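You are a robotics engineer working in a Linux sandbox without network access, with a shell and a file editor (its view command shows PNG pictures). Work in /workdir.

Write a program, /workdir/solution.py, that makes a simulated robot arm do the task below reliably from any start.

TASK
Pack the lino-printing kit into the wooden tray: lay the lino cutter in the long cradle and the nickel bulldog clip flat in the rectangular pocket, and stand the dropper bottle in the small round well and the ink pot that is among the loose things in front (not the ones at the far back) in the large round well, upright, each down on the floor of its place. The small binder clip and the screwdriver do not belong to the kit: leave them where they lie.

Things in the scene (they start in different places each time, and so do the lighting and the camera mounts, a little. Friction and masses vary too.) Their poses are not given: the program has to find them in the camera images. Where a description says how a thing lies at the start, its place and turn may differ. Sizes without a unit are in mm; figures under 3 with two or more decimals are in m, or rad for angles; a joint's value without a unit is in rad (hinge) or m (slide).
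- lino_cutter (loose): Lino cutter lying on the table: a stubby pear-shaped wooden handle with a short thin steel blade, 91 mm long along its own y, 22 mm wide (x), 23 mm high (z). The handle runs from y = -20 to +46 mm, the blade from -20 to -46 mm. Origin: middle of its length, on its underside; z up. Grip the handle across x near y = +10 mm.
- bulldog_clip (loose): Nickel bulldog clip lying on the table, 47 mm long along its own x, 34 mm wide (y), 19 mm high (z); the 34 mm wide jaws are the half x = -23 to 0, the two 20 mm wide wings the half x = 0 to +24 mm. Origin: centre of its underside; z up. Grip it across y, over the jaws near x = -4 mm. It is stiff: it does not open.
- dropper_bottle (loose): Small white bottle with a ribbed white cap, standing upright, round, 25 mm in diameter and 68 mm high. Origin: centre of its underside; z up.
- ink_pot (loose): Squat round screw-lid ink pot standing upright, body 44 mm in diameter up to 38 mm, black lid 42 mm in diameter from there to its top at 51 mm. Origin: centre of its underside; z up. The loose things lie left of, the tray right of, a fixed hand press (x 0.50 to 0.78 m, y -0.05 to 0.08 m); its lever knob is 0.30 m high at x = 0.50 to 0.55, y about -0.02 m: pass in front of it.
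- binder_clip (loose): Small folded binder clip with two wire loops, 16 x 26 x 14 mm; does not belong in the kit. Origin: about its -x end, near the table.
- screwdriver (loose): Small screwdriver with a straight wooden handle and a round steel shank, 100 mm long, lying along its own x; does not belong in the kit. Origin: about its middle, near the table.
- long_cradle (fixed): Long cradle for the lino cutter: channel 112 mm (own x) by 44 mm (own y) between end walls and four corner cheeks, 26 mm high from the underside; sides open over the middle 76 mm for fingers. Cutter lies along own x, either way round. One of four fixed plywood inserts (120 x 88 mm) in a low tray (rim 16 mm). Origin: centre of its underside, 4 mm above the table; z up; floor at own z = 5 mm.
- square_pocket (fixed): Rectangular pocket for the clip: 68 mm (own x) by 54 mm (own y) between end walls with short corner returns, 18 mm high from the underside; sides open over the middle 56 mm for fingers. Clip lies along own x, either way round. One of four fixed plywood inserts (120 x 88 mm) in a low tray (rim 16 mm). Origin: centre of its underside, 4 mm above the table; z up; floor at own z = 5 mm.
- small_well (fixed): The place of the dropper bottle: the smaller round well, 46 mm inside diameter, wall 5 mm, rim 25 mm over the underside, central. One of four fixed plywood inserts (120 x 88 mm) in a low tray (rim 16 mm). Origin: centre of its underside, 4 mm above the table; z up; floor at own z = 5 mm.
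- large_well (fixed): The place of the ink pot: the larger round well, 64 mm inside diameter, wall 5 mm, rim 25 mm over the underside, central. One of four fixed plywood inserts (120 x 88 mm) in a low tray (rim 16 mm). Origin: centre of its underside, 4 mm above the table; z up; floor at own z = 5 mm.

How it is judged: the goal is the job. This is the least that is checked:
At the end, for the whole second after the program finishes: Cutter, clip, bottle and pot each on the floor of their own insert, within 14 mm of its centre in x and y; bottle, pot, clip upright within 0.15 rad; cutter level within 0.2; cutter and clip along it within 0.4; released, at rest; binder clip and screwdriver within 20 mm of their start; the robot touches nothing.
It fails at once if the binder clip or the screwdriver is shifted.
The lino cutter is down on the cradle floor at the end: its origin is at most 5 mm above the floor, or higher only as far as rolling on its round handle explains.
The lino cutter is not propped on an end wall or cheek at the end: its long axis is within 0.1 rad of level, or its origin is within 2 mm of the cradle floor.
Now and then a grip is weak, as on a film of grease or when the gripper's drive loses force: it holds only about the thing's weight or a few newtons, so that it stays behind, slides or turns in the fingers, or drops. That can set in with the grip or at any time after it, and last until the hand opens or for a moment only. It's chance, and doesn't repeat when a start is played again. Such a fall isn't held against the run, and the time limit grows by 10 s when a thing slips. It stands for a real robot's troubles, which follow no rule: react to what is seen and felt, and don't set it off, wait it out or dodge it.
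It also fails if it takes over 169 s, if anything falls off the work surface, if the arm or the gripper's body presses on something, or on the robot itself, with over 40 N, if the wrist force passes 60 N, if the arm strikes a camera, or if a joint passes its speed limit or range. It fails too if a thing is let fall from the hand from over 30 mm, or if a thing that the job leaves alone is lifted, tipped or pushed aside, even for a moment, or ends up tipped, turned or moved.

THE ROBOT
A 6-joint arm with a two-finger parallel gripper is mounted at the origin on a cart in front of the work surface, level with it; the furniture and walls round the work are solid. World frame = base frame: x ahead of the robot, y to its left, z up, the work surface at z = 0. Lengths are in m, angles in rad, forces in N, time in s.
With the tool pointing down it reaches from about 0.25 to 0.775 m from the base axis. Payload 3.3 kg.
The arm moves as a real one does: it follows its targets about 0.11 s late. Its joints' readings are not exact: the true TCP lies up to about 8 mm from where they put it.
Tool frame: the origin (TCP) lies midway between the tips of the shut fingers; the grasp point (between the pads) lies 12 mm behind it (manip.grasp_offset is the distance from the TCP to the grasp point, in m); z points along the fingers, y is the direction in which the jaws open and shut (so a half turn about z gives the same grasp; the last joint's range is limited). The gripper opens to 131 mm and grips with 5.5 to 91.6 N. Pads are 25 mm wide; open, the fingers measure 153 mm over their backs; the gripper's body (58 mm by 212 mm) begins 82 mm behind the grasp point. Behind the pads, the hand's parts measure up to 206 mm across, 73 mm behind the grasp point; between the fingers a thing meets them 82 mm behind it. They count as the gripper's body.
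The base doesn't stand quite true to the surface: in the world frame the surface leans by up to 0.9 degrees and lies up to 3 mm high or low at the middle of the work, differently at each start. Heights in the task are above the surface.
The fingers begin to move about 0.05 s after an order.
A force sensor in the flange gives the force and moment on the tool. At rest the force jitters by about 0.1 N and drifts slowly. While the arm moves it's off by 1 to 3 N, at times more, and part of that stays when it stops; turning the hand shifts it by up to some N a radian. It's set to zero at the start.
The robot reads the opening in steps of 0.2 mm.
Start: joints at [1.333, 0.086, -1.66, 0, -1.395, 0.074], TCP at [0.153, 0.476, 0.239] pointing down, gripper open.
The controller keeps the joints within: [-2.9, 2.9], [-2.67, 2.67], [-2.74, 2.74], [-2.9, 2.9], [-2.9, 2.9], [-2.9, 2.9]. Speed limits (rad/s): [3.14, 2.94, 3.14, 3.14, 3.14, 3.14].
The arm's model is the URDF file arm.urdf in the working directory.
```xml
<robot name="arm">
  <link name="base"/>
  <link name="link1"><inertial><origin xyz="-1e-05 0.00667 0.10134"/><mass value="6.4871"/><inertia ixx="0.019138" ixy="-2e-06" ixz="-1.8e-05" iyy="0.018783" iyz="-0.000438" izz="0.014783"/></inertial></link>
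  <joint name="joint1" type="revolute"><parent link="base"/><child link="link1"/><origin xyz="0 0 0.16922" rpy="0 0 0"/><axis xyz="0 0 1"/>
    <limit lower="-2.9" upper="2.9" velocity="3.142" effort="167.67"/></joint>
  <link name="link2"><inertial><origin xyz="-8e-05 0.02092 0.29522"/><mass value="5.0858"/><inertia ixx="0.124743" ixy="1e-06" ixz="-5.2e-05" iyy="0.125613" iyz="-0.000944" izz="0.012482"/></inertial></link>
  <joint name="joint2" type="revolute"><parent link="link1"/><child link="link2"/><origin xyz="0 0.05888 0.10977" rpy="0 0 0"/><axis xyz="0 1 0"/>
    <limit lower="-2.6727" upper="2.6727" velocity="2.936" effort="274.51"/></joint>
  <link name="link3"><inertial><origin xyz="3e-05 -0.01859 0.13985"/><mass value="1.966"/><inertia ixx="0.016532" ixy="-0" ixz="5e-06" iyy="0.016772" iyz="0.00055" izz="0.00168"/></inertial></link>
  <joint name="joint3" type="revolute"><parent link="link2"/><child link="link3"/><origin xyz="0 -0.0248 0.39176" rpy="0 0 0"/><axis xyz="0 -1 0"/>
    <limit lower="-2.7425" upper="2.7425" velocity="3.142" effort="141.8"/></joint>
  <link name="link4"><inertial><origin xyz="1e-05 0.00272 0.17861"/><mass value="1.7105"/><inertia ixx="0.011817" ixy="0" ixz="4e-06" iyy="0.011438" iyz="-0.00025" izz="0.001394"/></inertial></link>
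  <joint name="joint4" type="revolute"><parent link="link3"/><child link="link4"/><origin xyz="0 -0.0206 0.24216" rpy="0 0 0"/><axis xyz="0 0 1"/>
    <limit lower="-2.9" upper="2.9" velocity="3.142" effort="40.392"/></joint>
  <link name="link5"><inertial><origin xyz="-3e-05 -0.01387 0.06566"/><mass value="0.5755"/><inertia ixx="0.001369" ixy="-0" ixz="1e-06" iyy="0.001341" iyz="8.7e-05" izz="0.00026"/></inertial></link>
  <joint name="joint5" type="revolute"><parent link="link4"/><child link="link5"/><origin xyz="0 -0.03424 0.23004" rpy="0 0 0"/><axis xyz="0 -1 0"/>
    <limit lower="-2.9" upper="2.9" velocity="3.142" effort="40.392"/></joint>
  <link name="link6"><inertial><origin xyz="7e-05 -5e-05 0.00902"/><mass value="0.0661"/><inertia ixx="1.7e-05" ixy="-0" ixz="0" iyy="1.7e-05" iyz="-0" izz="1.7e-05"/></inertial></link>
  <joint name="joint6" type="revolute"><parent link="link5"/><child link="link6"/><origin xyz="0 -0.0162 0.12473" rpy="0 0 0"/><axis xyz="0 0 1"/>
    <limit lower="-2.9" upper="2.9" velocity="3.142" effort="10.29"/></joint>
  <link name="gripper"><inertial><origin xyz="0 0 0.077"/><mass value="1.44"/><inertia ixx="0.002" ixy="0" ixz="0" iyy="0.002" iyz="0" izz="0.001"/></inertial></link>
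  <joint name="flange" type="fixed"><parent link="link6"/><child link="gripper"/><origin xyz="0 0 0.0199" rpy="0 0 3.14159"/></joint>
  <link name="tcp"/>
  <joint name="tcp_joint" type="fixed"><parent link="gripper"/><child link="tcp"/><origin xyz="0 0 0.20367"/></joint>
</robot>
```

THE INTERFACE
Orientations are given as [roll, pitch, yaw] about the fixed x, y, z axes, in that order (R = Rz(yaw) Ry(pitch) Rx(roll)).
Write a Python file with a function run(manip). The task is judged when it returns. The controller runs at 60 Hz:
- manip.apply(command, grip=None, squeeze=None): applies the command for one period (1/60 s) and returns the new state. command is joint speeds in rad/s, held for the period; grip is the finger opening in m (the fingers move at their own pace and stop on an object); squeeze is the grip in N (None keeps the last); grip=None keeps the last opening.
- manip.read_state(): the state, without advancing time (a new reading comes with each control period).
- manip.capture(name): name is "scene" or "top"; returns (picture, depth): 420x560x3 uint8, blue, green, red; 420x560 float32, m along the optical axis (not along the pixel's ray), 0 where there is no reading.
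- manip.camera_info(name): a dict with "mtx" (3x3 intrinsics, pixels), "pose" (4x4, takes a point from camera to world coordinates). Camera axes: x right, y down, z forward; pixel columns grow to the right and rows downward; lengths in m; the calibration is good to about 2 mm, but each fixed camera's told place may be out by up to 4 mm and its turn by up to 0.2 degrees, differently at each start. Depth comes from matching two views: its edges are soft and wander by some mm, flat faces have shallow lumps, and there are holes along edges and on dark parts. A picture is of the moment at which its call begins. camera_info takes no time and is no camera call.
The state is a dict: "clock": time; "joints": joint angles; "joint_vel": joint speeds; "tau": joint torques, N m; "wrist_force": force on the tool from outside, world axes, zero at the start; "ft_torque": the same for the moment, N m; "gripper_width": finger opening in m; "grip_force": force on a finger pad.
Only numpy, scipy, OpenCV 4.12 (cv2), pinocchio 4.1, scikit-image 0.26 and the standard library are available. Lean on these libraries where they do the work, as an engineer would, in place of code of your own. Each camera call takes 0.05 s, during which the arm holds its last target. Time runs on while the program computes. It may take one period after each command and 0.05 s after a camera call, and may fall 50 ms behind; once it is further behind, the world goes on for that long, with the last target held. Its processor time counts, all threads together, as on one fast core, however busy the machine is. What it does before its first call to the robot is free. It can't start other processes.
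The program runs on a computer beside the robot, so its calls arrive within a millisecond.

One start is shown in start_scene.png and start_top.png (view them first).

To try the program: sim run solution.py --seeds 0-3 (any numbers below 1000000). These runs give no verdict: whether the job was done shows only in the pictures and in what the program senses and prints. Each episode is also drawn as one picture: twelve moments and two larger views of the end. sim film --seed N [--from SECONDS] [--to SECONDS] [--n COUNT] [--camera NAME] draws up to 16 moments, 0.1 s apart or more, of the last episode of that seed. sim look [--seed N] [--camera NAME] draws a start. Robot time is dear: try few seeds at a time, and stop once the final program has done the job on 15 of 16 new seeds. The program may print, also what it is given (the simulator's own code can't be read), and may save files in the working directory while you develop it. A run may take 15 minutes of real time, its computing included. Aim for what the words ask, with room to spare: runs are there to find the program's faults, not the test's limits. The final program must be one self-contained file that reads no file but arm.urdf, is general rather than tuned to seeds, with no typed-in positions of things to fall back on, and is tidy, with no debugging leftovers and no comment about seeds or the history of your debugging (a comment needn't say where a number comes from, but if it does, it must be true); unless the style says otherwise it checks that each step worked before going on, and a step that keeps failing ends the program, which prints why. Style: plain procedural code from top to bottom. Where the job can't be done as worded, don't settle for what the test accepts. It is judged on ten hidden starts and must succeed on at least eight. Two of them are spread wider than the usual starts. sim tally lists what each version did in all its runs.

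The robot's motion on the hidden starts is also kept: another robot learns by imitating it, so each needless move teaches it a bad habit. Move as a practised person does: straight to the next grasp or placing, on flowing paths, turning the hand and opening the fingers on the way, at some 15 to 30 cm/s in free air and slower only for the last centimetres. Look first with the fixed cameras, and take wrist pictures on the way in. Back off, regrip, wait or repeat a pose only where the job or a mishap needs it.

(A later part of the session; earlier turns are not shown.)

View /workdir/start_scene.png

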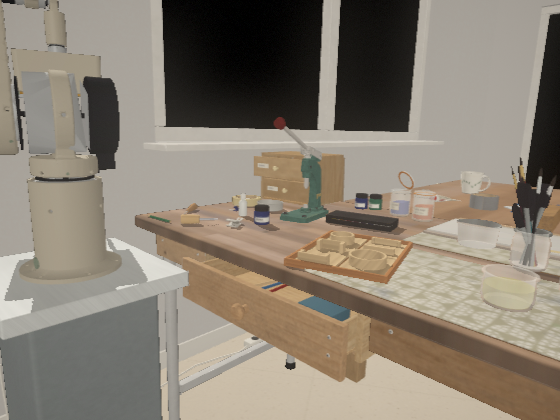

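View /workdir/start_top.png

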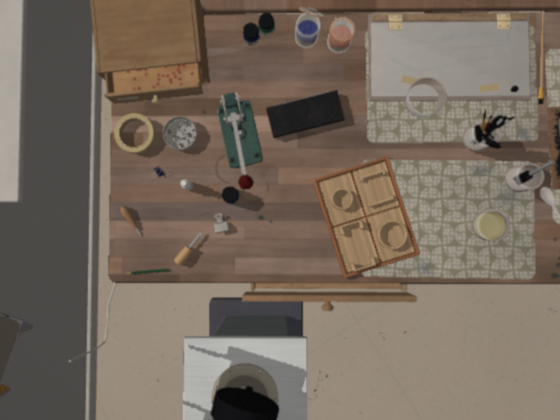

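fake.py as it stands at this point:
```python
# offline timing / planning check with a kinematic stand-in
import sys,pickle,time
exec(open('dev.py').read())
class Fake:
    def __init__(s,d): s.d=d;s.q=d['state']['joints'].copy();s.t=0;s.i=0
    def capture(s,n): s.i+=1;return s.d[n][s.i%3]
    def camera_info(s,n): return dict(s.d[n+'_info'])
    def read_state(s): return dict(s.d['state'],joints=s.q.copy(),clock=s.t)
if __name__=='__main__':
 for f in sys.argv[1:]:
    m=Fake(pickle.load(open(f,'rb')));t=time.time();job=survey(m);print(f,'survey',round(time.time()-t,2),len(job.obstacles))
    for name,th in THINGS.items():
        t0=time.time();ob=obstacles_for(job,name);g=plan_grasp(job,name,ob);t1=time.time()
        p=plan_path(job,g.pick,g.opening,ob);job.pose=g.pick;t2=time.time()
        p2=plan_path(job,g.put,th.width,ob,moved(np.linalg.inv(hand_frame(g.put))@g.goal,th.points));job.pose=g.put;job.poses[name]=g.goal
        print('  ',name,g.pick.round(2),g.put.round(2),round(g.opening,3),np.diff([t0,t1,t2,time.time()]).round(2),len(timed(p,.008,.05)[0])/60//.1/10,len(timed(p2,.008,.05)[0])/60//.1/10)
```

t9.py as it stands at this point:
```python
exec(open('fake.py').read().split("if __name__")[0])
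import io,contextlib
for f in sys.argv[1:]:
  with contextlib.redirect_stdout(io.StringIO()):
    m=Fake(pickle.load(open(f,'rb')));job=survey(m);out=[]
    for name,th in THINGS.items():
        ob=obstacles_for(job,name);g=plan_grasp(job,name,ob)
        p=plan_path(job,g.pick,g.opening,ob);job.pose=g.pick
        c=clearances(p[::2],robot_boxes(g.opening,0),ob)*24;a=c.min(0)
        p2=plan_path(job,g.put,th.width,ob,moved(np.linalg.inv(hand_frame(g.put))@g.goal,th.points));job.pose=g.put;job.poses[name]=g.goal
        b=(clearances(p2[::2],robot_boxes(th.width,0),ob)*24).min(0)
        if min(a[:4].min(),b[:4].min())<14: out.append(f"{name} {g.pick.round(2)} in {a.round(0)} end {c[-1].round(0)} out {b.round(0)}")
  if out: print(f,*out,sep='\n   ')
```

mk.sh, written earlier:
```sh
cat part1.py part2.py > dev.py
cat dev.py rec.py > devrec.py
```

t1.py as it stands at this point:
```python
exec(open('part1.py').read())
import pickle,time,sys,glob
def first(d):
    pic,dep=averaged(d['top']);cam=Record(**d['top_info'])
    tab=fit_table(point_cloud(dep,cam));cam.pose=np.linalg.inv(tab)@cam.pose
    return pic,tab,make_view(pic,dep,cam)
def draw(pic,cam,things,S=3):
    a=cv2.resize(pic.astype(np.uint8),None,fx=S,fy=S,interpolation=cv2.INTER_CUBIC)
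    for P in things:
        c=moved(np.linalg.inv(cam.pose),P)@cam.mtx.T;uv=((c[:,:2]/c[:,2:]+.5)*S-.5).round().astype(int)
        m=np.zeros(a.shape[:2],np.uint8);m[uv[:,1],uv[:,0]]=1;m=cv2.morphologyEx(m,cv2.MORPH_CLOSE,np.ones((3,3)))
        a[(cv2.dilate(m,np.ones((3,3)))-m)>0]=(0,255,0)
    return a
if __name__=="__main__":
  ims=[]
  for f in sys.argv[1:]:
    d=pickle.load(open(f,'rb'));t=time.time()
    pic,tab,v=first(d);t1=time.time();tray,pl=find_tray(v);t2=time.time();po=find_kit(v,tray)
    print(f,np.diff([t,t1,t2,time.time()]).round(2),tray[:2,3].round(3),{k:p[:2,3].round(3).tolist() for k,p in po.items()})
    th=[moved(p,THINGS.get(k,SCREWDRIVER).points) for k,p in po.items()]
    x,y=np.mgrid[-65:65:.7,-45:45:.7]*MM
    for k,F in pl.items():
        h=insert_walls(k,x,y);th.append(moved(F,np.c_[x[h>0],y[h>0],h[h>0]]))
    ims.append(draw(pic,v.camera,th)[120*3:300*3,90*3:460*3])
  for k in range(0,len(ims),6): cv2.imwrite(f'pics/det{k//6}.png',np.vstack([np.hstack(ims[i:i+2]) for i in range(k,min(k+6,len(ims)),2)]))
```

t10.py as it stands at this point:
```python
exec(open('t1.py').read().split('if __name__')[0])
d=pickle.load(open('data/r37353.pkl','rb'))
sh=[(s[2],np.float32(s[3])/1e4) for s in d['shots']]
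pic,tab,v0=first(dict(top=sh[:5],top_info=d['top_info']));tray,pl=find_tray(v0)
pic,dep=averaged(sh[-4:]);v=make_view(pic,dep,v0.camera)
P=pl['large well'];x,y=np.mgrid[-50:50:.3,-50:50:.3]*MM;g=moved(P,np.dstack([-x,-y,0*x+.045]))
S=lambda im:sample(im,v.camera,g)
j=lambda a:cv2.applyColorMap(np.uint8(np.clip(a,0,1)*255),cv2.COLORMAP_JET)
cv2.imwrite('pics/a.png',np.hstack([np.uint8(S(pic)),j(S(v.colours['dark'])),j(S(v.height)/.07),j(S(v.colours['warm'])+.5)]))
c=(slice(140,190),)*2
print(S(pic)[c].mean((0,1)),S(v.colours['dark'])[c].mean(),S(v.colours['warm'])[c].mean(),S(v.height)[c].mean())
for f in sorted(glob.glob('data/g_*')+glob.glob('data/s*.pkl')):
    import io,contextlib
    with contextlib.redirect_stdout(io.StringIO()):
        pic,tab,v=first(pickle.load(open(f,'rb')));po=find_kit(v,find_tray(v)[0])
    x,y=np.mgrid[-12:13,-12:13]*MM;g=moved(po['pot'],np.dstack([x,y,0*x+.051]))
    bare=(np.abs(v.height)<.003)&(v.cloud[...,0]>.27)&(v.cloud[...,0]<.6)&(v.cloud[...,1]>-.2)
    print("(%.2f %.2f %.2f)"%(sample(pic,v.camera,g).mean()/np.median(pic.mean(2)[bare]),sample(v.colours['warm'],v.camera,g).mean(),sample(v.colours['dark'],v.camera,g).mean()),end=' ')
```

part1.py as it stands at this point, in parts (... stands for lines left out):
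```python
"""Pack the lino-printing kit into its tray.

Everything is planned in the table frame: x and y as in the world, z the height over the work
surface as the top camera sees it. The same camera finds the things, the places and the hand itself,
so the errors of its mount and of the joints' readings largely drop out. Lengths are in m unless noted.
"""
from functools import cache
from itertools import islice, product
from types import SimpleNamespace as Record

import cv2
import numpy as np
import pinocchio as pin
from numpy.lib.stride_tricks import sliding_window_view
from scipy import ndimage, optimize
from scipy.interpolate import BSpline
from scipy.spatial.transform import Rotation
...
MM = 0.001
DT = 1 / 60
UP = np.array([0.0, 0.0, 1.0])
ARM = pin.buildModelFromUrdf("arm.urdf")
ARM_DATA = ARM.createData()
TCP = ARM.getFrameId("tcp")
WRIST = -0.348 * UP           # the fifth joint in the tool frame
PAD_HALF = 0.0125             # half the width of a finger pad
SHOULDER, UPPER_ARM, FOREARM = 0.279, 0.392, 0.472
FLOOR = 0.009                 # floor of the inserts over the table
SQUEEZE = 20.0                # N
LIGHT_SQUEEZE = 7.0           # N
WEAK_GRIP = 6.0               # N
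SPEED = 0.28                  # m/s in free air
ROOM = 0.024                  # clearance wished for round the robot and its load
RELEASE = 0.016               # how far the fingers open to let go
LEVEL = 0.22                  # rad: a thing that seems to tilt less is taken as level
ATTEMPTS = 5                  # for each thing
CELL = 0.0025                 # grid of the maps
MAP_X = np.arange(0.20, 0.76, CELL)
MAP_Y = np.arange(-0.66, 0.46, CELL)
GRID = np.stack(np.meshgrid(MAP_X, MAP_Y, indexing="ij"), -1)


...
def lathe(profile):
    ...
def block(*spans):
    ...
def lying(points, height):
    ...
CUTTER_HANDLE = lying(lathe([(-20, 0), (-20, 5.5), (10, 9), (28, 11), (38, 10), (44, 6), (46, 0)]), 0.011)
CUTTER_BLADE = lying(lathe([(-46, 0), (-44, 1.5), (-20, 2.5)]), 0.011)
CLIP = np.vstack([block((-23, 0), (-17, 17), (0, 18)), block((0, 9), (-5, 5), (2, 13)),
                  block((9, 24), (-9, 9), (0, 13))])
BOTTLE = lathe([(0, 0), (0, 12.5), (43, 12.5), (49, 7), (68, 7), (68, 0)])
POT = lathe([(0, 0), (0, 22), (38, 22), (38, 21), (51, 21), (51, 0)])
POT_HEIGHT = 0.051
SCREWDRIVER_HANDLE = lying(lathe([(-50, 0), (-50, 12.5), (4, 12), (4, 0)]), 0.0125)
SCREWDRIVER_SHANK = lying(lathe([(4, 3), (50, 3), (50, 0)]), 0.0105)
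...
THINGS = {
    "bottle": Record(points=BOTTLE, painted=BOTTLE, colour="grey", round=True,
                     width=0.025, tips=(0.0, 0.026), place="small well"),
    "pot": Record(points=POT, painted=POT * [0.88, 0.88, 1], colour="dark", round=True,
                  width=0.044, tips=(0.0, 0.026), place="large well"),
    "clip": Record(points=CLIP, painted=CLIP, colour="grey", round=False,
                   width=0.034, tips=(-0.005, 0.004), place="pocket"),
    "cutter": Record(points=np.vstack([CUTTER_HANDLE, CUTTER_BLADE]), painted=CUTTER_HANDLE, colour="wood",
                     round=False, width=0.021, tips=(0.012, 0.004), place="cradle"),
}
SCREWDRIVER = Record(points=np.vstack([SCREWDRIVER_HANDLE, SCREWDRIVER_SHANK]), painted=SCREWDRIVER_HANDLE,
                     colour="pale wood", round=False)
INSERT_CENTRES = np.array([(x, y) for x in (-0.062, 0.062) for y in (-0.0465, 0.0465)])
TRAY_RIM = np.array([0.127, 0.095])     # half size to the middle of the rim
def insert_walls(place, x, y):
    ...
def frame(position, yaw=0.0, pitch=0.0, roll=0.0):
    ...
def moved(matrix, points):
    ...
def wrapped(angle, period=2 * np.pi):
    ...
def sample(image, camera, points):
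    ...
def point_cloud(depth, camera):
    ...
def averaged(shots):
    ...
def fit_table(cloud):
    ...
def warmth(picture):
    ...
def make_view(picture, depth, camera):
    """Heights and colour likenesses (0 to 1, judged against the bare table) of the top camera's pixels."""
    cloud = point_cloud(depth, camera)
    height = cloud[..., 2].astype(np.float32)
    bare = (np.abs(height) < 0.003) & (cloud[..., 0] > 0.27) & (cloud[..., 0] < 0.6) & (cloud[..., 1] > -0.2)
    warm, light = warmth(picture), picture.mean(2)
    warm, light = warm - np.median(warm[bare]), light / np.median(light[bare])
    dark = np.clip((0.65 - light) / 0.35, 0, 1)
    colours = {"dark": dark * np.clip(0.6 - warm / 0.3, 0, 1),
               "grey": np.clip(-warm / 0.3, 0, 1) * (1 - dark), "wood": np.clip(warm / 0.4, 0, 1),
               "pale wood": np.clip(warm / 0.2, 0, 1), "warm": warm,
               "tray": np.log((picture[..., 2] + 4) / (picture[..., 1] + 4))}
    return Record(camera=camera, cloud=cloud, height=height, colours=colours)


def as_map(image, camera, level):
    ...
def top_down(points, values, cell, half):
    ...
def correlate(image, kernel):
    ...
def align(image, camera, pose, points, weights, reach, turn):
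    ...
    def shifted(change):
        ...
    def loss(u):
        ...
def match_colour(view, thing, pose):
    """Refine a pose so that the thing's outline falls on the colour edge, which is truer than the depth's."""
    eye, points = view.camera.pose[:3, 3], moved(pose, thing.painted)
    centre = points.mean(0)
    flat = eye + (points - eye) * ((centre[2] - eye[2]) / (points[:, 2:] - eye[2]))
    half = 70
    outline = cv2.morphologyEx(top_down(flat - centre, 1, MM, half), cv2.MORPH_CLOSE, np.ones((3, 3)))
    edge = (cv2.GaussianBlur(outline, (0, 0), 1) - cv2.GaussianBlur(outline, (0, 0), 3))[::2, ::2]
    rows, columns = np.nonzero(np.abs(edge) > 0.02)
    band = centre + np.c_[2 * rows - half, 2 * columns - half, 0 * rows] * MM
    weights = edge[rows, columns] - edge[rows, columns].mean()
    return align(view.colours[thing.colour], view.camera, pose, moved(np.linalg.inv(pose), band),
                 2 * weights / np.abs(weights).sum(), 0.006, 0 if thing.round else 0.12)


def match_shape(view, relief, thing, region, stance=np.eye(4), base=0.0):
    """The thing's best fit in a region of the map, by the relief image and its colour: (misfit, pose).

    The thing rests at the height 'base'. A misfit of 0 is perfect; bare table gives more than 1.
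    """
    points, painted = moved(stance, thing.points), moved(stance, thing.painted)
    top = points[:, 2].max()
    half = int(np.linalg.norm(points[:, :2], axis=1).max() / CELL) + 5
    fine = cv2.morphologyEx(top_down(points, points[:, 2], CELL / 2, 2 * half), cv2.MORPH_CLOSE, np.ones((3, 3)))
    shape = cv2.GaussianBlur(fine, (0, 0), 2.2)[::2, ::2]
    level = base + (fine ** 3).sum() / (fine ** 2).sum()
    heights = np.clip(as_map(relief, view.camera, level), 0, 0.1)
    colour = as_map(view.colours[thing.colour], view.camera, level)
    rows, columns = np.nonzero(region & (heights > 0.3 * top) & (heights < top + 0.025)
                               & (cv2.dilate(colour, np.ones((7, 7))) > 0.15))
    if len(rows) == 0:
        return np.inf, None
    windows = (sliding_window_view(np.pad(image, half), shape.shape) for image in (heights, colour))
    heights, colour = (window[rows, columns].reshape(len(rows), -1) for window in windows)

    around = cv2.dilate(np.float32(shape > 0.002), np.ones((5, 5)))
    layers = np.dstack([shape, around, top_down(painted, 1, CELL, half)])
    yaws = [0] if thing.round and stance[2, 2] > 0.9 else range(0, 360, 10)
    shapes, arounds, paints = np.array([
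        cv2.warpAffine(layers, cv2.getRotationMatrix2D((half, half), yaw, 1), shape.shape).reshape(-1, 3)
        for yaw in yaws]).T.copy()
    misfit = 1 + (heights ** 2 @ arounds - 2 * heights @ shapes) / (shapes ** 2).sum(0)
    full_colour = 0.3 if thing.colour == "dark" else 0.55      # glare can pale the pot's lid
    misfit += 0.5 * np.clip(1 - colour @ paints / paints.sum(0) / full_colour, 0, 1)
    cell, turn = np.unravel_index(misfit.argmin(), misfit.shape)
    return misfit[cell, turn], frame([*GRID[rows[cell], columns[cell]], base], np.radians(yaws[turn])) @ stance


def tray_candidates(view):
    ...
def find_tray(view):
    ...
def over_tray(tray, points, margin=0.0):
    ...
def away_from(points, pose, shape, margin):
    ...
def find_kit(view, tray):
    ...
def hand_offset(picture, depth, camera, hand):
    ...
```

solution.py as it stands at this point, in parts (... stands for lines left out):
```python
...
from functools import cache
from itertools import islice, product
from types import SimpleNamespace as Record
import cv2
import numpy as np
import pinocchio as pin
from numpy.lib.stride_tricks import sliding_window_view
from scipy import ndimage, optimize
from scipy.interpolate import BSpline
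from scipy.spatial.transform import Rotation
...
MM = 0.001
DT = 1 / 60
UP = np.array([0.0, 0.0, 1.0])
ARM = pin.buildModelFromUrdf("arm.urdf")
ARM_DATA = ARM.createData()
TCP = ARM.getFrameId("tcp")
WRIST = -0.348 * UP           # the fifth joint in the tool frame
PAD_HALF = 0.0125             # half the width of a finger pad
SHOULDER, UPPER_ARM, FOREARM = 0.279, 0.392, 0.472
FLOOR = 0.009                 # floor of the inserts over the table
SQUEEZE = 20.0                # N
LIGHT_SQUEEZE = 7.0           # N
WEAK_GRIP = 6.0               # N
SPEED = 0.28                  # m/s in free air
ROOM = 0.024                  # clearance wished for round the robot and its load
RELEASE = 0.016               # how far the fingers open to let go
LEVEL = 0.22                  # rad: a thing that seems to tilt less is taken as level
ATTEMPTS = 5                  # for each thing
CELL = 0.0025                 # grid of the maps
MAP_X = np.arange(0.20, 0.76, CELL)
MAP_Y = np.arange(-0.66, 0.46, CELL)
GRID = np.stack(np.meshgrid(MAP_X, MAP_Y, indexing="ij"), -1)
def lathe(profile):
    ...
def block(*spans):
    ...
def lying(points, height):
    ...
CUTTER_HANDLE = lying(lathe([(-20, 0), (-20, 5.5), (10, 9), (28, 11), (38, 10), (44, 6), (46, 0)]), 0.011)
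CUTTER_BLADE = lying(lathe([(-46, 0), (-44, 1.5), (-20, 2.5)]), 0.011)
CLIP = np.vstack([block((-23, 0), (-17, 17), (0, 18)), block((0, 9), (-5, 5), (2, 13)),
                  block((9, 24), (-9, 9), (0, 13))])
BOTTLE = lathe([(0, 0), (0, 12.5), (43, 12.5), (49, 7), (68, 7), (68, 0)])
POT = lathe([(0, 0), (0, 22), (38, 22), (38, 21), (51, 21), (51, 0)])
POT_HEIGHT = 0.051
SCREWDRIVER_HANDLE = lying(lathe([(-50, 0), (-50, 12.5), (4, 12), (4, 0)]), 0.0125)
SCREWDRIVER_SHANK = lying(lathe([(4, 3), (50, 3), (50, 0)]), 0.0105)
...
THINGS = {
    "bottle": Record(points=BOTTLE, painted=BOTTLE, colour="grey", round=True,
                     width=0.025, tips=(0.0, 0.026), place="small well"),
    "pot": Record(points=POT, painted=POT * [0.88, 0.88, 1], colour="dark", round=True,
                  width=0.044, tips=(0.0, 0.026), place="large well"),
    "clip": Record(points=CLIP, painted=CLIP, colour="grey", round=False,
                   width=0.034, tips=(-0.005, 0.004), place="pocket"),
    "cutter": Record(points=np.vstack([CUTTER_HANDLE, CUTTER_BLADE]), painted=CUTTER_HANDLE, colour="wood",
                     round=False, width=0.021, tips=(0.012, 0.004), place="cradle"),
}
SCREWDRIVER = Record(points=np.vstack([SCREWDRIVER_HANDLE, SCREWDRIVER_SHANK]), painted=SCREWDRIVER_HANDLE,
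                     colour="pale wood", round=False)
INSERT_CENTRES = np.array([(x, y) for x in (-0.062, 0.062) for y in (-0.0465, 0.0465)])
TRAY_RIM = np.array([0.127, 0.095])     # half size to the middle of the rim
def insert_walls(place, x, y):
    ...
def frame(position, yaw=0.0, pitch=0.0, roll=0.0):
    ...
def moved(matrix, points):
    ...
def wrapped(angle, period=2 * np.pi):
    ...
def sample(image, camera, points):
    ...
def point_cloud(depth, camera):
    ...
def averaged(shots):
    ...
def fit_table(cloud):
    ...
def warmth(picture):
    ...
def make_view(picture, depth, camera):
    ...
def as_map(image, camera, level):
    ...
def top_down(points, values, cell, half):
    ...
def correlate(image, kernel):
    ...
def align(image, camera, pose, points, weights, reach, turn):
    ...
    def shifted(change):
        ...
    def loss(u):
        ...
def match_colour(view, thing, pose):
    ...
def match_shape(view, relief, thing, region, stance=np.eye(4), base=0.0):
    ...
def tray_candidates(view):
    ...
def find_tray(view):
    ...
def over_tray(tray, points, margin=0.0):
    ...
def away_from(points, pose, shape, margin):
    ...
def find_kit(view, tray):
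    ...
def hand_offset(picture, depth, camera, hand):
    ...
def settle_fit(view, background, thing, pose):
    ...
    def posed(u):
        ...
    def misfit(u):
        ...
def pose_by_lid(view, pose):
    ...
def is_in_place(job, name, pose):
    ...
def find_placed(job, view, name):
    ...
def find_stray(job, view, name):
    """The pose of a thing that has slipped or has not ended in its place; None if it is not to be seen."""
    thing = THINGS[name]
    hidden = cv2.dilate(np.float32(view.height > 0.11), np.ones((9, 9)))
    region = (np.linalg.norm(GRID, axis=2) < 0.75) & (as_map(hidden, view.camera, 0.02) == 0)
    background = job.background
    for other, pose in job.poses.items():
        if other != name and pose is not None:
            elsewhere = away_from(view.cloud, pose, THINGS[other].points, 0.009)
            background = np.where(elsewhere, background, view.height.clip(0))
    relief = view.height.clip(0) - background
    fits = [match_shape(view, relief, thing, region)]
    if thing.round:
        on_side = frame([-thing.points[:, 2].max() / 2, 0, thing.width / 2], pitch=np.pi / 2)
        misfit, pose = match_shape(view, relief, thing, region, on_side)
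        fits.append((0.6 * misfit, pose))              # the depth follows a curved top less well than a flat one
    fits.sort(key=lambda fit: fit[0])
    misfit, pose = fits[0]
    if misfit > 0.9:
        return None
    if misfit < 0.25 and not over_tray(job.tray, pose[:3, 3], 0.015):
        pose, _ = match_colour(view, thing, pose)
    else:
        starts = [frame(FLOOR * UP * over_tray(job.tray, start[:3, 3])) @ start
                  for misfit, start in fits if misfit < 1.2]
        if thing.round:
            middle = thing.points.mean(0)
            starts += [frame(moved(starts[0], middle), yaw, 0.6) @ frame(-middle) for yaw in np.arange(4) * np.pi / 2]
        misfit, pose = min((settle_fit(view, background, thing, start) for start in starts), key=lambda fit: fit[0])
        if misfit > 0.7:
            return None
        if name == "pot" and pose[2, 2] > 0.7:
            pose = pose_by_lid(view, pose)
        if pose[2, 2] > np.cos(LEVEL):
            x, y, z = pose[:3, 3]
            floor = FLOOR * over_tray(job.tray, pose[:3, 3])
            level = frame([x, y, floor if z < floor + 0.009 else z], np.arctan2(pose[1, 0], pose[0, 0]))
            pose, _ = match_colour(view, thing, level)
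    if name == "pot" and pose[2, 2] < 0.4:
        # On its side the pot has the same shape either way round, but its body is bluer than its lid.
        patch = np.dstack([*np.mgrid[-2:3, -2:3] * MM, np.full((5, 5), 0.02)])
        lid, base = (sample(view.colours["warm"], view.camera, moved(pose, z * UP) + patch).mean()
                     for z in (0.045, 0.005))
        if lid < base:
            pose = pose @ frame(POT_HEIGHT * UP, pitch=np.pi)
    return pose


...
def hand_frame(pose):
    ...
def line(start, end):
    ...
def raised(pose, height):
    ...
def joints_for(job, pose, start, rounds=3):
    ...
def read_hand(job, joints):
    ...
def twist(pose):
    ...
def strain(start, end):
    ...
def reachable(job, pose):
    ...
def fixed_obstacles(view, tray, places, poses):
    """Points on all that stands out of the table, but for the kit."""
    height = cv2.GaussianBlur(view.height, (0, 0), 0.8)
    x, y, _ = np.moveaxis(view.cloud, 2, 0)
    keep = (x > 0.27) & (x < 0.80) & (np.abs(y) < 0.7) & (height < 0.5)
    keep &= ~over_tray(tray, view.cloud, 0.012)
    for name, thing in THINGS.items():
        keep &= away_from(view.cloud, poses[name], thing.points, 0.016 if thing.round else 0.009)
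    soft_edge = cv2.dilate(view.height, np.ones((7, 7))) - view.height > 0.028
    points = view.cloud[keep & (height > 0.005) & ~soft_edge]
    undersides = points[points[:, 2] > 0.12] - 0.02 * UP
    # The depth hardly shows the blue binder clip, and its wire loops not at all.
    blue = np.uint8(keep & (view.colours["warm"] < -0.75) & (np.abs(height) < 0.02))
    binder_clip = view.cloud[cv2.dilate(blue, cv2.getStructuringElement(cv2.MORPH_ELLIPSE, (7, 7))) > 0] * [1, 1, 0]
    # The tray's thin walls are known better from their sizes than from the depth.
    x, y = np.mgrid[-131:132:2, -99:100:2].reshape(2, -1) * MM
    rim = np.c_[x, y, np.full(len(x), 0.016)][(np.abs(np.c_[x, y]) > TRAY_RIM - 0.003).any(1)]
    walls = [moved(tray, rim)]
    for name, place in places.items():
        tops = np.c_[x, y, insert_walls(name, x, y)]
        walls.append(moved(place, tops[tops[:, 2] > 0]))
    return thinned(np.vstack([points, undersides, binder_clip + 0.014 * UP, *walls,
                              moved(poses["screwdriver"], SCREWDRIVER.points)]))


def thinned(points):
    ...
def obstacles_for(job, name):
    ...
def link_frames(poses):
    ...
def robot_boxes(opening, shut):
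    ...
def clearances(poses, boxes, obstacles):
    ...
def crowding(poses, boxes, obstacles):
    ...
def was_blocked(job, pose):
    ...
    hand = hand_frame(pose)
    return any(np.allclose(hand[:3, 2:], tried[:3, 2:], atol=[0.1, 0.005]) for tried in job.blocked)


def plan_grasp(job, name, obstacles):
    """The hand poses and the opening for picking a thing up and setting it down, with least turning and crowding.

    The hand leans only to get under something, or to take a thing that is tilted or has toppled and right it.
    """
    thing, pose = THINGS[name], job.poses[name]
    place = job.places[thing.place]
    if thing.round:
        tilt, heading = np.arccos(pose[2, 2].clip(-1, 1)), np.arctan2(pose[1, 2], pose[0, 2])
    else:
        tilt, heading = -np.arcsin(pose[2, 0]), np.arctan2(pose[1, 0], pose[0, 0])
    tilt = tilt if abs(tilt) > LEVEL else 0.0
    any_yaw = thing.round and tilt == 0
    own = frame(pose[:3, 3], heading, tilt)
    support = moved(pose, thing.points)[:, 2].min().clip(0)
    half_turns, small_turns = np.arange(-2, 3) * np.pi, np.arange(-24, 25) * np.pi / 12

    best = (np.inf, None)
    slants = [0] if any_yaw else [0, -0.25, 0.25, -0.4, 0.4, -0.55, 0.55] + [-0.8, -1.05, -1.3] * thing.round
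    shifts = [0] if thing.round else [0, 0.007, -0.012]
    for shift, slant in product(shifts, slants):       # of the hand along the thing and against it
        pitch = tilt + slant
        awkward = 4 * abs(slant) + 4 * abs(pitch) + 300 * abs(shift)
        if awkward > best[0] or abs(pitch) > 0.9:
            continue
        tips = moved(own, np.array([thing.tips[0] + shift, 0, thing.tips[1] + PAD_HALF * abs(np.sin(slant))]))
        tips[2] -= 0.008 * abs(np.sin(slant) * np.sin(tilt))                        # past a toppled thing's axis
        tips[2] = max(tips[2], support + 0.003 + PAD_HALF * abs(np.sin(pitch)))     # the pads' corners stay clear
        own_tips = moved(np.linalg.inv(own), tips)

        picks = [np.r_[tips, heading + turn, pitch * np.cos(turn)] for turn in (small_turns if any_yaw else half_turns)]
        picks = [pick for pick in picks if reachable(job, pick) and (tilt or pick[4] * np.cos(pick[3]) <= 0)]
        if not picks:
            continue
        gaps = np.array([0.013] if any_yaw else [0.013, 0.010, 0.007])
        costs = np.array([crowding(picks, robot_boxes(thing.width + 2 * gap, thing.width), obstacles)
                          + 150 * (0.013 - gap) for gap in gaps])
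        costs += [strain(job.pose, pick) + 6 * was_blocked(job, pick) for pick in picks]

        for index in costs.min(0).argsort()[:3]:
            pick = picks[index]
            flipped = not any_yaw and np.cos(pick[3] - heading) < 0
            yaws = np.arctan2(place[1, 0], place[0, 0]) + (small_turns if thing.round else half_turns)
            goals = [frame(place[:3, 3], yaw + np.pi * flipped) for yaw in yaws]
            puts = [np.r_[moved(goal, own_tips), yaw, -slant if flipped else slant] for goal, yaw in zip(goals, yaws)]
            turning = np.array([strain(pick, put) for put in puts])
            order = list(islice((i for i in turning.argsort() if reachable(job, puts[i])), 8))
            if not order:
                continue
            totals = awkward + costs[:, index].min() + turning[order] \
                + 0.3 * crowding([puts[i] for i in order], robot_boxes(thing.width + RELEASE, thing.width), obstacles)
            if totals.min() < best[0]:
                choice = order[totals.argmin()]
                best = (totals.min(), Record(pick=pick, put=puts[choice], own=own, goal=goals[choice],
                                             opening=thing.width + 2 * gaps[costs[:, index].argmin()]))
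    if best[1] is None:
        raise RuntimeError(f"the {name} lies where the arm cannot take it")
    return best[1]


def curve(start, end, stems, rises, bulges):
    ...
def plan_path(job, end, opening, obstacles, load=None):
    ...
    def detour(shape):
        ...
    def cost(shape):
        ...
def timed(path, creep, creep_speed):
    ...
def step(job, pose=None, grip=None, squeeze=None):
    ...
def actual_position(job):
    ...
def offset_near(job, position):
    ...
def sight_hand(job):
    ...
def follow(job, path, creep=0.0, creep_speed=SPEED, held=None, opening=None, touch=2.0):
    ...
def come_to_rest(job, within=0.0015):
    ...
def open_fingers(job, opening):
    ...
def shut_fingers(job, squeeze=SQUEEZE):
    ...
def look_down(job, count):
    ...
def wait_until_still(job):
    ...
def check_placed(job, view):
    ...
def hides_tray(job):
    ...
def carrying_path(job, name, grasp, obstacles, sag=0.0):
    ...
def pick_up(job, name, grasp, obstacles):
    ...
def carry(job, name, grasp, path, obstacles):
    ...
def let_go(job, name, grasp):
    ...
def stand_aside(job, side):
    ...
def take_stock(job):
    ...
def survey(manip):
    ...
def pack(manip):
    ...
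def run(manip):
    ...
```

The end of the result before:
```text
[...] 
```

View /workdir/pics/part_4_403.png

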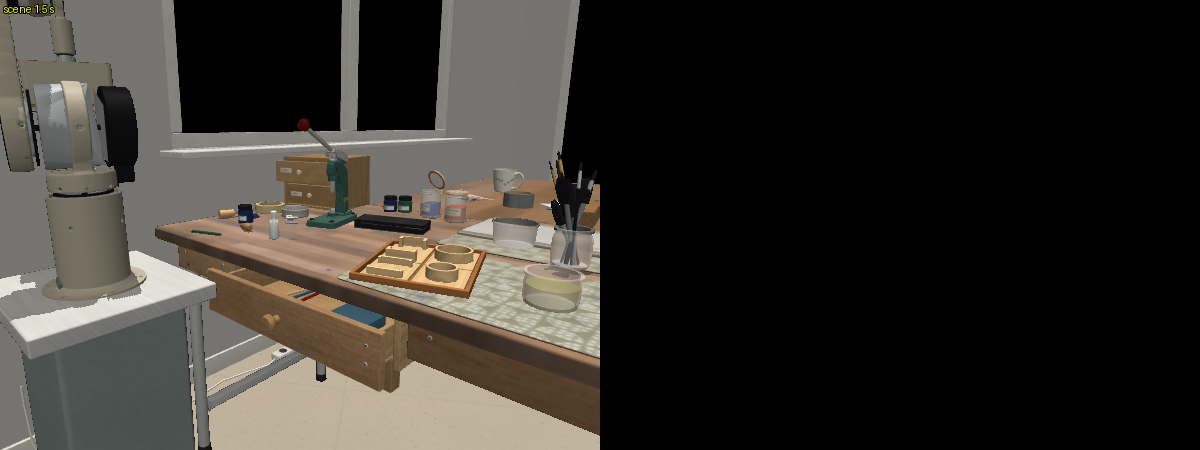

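```bash
cd /workdir && cat mc.py; export OMP_NUM_THREADS=1; python3 - <<'E'
exec(open('t1.py').read().split('if __name__')[0])
import io,contextlib
img=np.full((900,1200,3),255,np.uint8);P=lambda p:(int((0.4-p[1])*2200),int((0.7-p[0])*2200))
col=dict(pot=(0,0,0),bottle=(255,0,0),clip=(0,160,0),cutter=(0,0,255),screwdriver=(200,200,200))
for f in sorted(glob.glob('data/g_*')+glob.glob('data/s*.pkl')):
    if '400' in f[-8:]: continue
    with contextlib.redirect_stdout(io.StringIO()):
        pic,tab,v=first(pickle.load(open(f,'rb')));po=find_kit(v,find_tray(v)[0])
    for k,p in po.items():
        cv2.circle(img,P(p[:2,3]),6,col[k],-1)
        if k in('clip','cutter'): cv2.line(img,P(p[:2,3]-.02*p[:2,0]),P(p[:2,3]+.02*p[:2,0]),col[k],2)
for q in v.cloud[(v.height>.12)&(v.cloud[...,0]>.4)&(abs(v.cloud[...,1])<.1)]: cv2.circle(img,P(q),2,(255,0,255),-1)
for x in np.arange(.3,.71,.1): cv2.putText(img,'%.1f'%x,P((x,.4)),0,.6,(0,0,0))
for y in np.arange(-.1,.41,.1): cv2.putText(img,'%.1f'%y,P((.3,y)),0,.6,(0,0,0))
cv2.imwrite('pics/a.png',img)
E
```

View /workdir/pics/a.png

```text
from fake import *
import builtins,fake
P=print;fake.print=lambda *a,**k:None
m=Fake(pickle.load(open('data/s10.pkl','rb')));job=survey(m);rng=np.random.default_rng(int(sys.argv[1]))
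job.obstacles=job.obstacles[~((job.obstacles[:,0]<.6)&(job.obstacles[:,1]>.06)&(job.obstacles[:,2]<.04))]
for n in THINGS: job.poses[n]=job.places[THINGS[n].place]
for i in range(40):
    name=rng.choice(['clip','cutter','clip','cutter','pot']);th=THINGS[name]
    while 1:
        x,y=rng.uniform([.38,-.04],[.61,.15])
        if np.hypot(max(.5-x,0),max(y-.05,0))>.03:break
    keep=job.poses[name];job.poses[name]=frame([x,y,0],rng.uniform(-3,3));pl=job.places[th.place]
    job.pose=np.array([.5,-.35,.035,-.6,0]);ob=obstacles_for(job,name);g=plan_grasp(job,name,ob)
    p=plan_path(job,g.pick,g.opening,ob);job.pose=g.pick;p2=carrying_path(job,name,g,ob)
    c=[(clearances(q[::4],robot_boxes(.05,0),ob).min(0)[:4]*24).round() for q in (p,p2)]
    if np.min(c)<14 or g.pick[4]:P(name,g.pick.round(2),*c,'<<<' if np.min(c)<6 else '')
    job.poses[name]=keep
```

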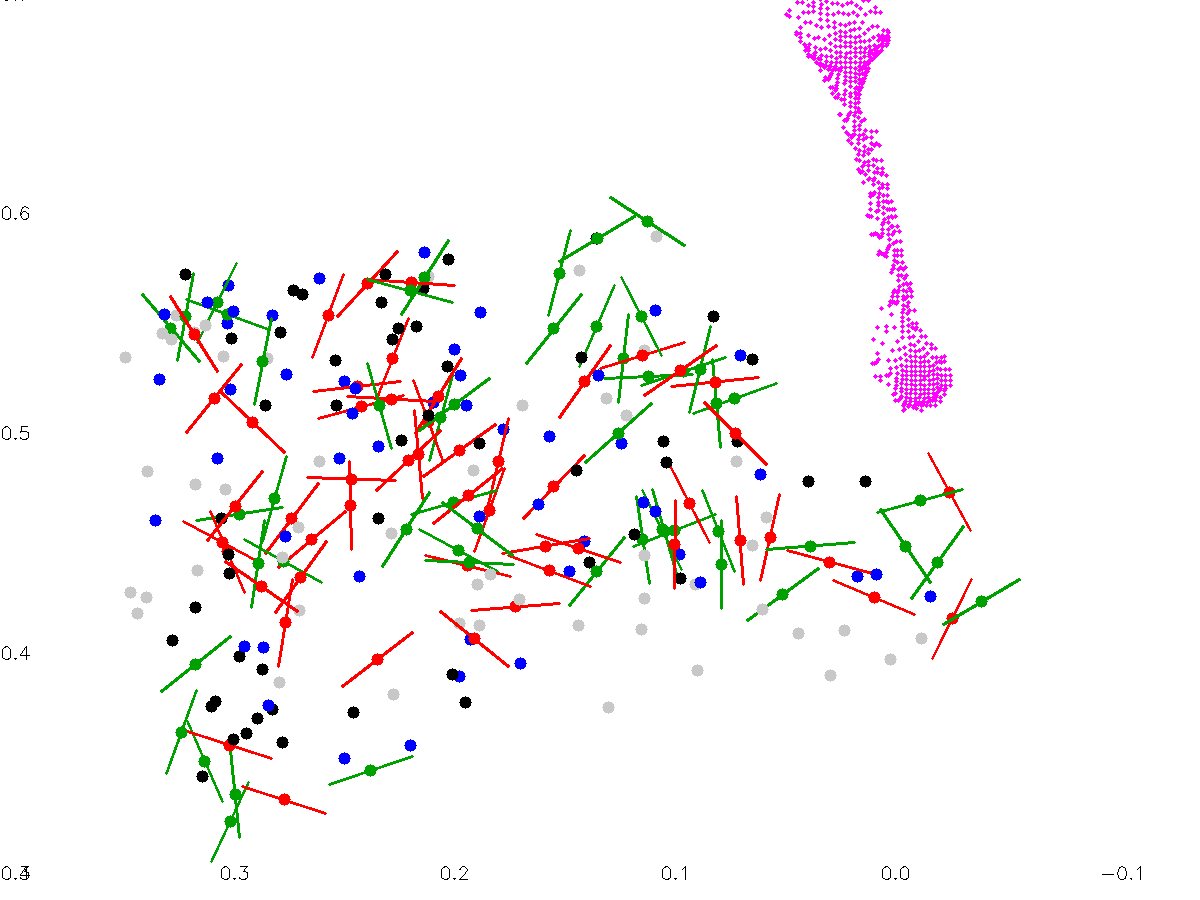

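```bash
cd /workdir && export OMP_NUM_THREADS=1; cp part1.py part1.bak; cp part2.py part2.bak
python3 - <<'E'
def rep(s,a,b):
    assert s.count(a)==1,a
    return s.replace(a,b)
s=open('part1.py').read()
s=rep(s,'''ATTEMPTS = 5 ''','''OVERHEAD = 0.11               # what is higher is none of the loose things, but may hide them
ATTEMPTS = 5 ''')
s=rep(s,'''    return Record(camera=camera, cloud=cloud, height=height, colours=colours)''',
'''    visible = cv2.erode(np.float32(height < OVERHEAD), cv2.getStructuringElement(cv2.MORPH_ELLIPSE, (5, 5)))
    return Record(camera=camera, cloud=cloud, height=height, colours=colours, visible=visible)''')
s=rep(s,'''    weights = edge[rows, columns] - edge[rows, columns].mean()
''','''    weights = edge[rows, columns] - edge[rows, columns].mean()
    weights *= sample(view.visible, view.camera, band[None])[0] + 1e-3
''')
s=rep(s,'''    The thing rests at the height 'base'. A misfit of 0 is perfect; bare table gives more than 1.
''','''    The thing rests at the height 'base'. A misfit of 0 is perfect; bare table gives more than 1.
    What is hidden counts neither way, as long as half of the thing shows.
''')
s=rep(s,'''    rows, columns = np.nonzero(region & (heights > 0.3 * top) & (heights < top + 0.025)
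                               & (cv2.dilate(colour, np.ones((7, 7))) > 0.15))
''','''    visible = np.floor(as_map(view.visible, view.camera, level))
    heights, colour = heights * visible, colour * visible
    likely = ((heights > 0.3 * top) & (heights < top + 0.025)) | (visible == 0)
    rows, columns = np.nonzero(region & likely & (cv2.dilate(colour, np.ones((7, 7))) > 0.15))
''')
s=rep(s,'''for image in (heights, colour))
    heights, colour = (window''','''for image in (heights, colour, visible))
    heights, colour, visible = (window''')
s=rep(s,'''    misfit = 1 + (heights ** 2 @ arounds - 2 * heights @ shapes) / (shapes ** 2).sum(0)
''','''
    def shown(values):
        return np.maximum(visible @ values, 0.5 * values.sum(0))

    misfit = 1 + (heights ** 2 @ arounds - 2 * heights @ shapes) / shown(shapes ** 2)
''')
s=rep(s,"colour @ paints / paints.sum(0) / full_colour","colour @ paints / shown(paints) / full_colour")
open('part1.py','w').write(s)

s=open('part2.py').read()
s=rep(s,'''    hidden = cv2.dilate(np.float32(view.height > 0.11), np.ones((9, 9)))
    region = (np.linalg.norm(GRID, axis=2) < 0.75) & (as_map(hidden, view.camera, 0.02) == 0)
''','''    visible = as_map(cv2.erode(view.visible, np.ones((5, 5))), view.camera, 0.02)
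    region = (np.linalg.norm(GRID, axis=2) < 0.75) & (visible == 1)
''')
s=rep(s,'''        keep &= away_from(view.cloud, poses[name], thing.points, 0.016 if thing.round else 0.009)
''','''        keep &= away_from(view.cloud, poses[name], thing.points, 0.016 if thing.round else 0.009) | (height > OVERHEAD)
''')
s=rep(s,"undersides = points[points[:, 2] > 0.12]","undersides = points[points[:, 2] > OVERHEAD]")
s=rep(s,'''    slants = [0] if any_yaw else [0, -0.25, 0.25, -0.4, 0.4, -0.55, 0.55] + [-0.8, -1.05, -1.3] * thing.round
''','''    slants = [0, -0.25, 0.25, -0.4, 0.4, -0.55, 0.55] + [-0.8, -1.05, -1.3] * (thing.round and not any_yaw)
''')
s=rep(s,'''        picks = [np.r_[tips, heading + turn, pitch * np.cos(turn)] for turn in (small_turns if any_yaw else half_turns)]
        picks = [pick for pick in picks if reachable(job, pick) and (tilt or pick[4] * np.cos(pick[3]) <= 0)]
''','''        turns = zip(small_turns, repeat(pitch)) if any_yaw else zip(half_turns, pitch * np.cos(half_turns))
        picks = [np.r_[tips, heading + turn, lean] for turn, lean in turns]
        picks = [pick for pick in picks if reachable(job, pick)]
''')
s=rep(s,"    The hand leans only to get under something, or","    The hand leans only to keep clear of something, or")
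open('part2.py','w').write(s)
s=open('part1.py').read().replace("import islice, product","import islice, product, repeat");open('part1.py','w').write(s)
E
sh mk.sh; python3 fake.py data/s400.pkl data/s403.pkl; python3 t9.py data/s400.pkl data/s403.pkl; python3 t1.py data/s400.pkl data/s403.pkl >/dev/null
```

View /workdir/pics/det0.png

```text
DBG tray [ 0.455 -0.324] [0.78 0.9  0.79 0.7 ]
DBG pot 0.02 0.73 4.0 | DBG bottle 0.02 0.65 2.9 | DBG screwdriver 0.06 0.47 1.9 | DBG clip 0.08 0.33 3.2 | DBG cutter 0.14 0.34 1.1 | data/s400.pkl survey 0.81 3506
DBG path (0.04, 0.04, 0.0, 0.05) 0.0 6
DBG path (0.04, 0.04, 0.1, 0.05) 0.02 23
   bottle [ 0.54  0.01  0.03 -0.79 -0.25] [ 0.4  -0.27  0.04 -1.39 -0.25] 0.051 [0.35 0.02 0.08] 3.4 2.5
DBG path (0.04, 0.04, 0.05, 0.0) 0.0 8
DBG path (0.04, 0.1, 0.05, 0.0) 0.0 18
   pot [ 0.45  0.13  0.03 -0.52  0.  ] [ 0.39 -0.37  0.03 -1.39  0.  ] 0.07 [0.02 0.02 0.06] 3.0 3.3
DBG path (0.04, 0.04, 0.0, 0.16) 0.01 28
DBG path (0.04, 0.04, 0.1, 0.0) 0.07 46
   clip [ 0.48  0.07  0.01  0.49 -0.25] [ 0.52 -0.38  0.02 -0.08 -0.25] 0.06 [0.05 0.08 0.16] 3.4 3.0
DBG path (0.04, 0.04, 0.05, 0.1) 0.0 14
DBG path (0.04, 0.04, 0.1, 0.1) 0.0 18
   cutter [ 0.52  0.18  0.   -0.48  0.  ] [ 0.53 -0.28  0.01 -0.08  0.  ] 0.047 [0.01 0.04 0.06] 3.4 3.1
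DBG tray [ 0.472 -0.392] [0.86 0.8  0.74 0.71]
DBG pot 0.04 0.67 1.6 | DBG bottle 0.02 0.54 1.8 | DBG screwdriver 0.07 0.40 5.0 | DBG clip 0.09 0.49 1.0 | DBG cutter 0.15 0.35 0.9 | data/s403.pkl survey 0.71 3484
DBG path (0.04, 0.04, 0.0, 0.0) 0.0 2
DBG path (0.04, 0.04, 0.0, 0.0) 0.0 2
   bottle [0.44 0.   0.03 0.   0.  ] [ 0.42 -0.45  0.03 -0.78  0.  ] 0.051 [0.02 0.01 0.01] 3.1 3.0
DBG path (0.04, 0.04, 0.0, 0.16) 0.0 19
DBG path (0.04, 0.04, 0.16, 0.05) 0.0 26
   pot [0.51 0.21 0.03 0.52 0.  ] [ 0.54 -0.42  0.03 -0.51  0.  ] 0.07 [0.02 0.06 0.1 ] 4.0 3.8
DBG path (0.04, 0.04, 0.16, 0.28) 0.01 66
DBG path (0.04, 0.04, 0.28, 0.1) 0.19 94
   clip [0.6  0.1  0.01 0.99 0.25] [ 0.39 -0.37  0.02  0.27  0.25] 0.06 [0.05 0.26 0.45] 4.1 3.8
DBG path (0.04, 0.04, 0.0, 0.1) 0.0 10
DBG path (0.065, 0.04, 0.1, 0.1) 0.08 53
   cutter [ 0.45  0.13  0.    1.25 -0.  ] [ 0.51 -0.33  0.01  0.27  0.  ] 0.047 [0.01 0.03 0.2 ] 3.2 3.1
```

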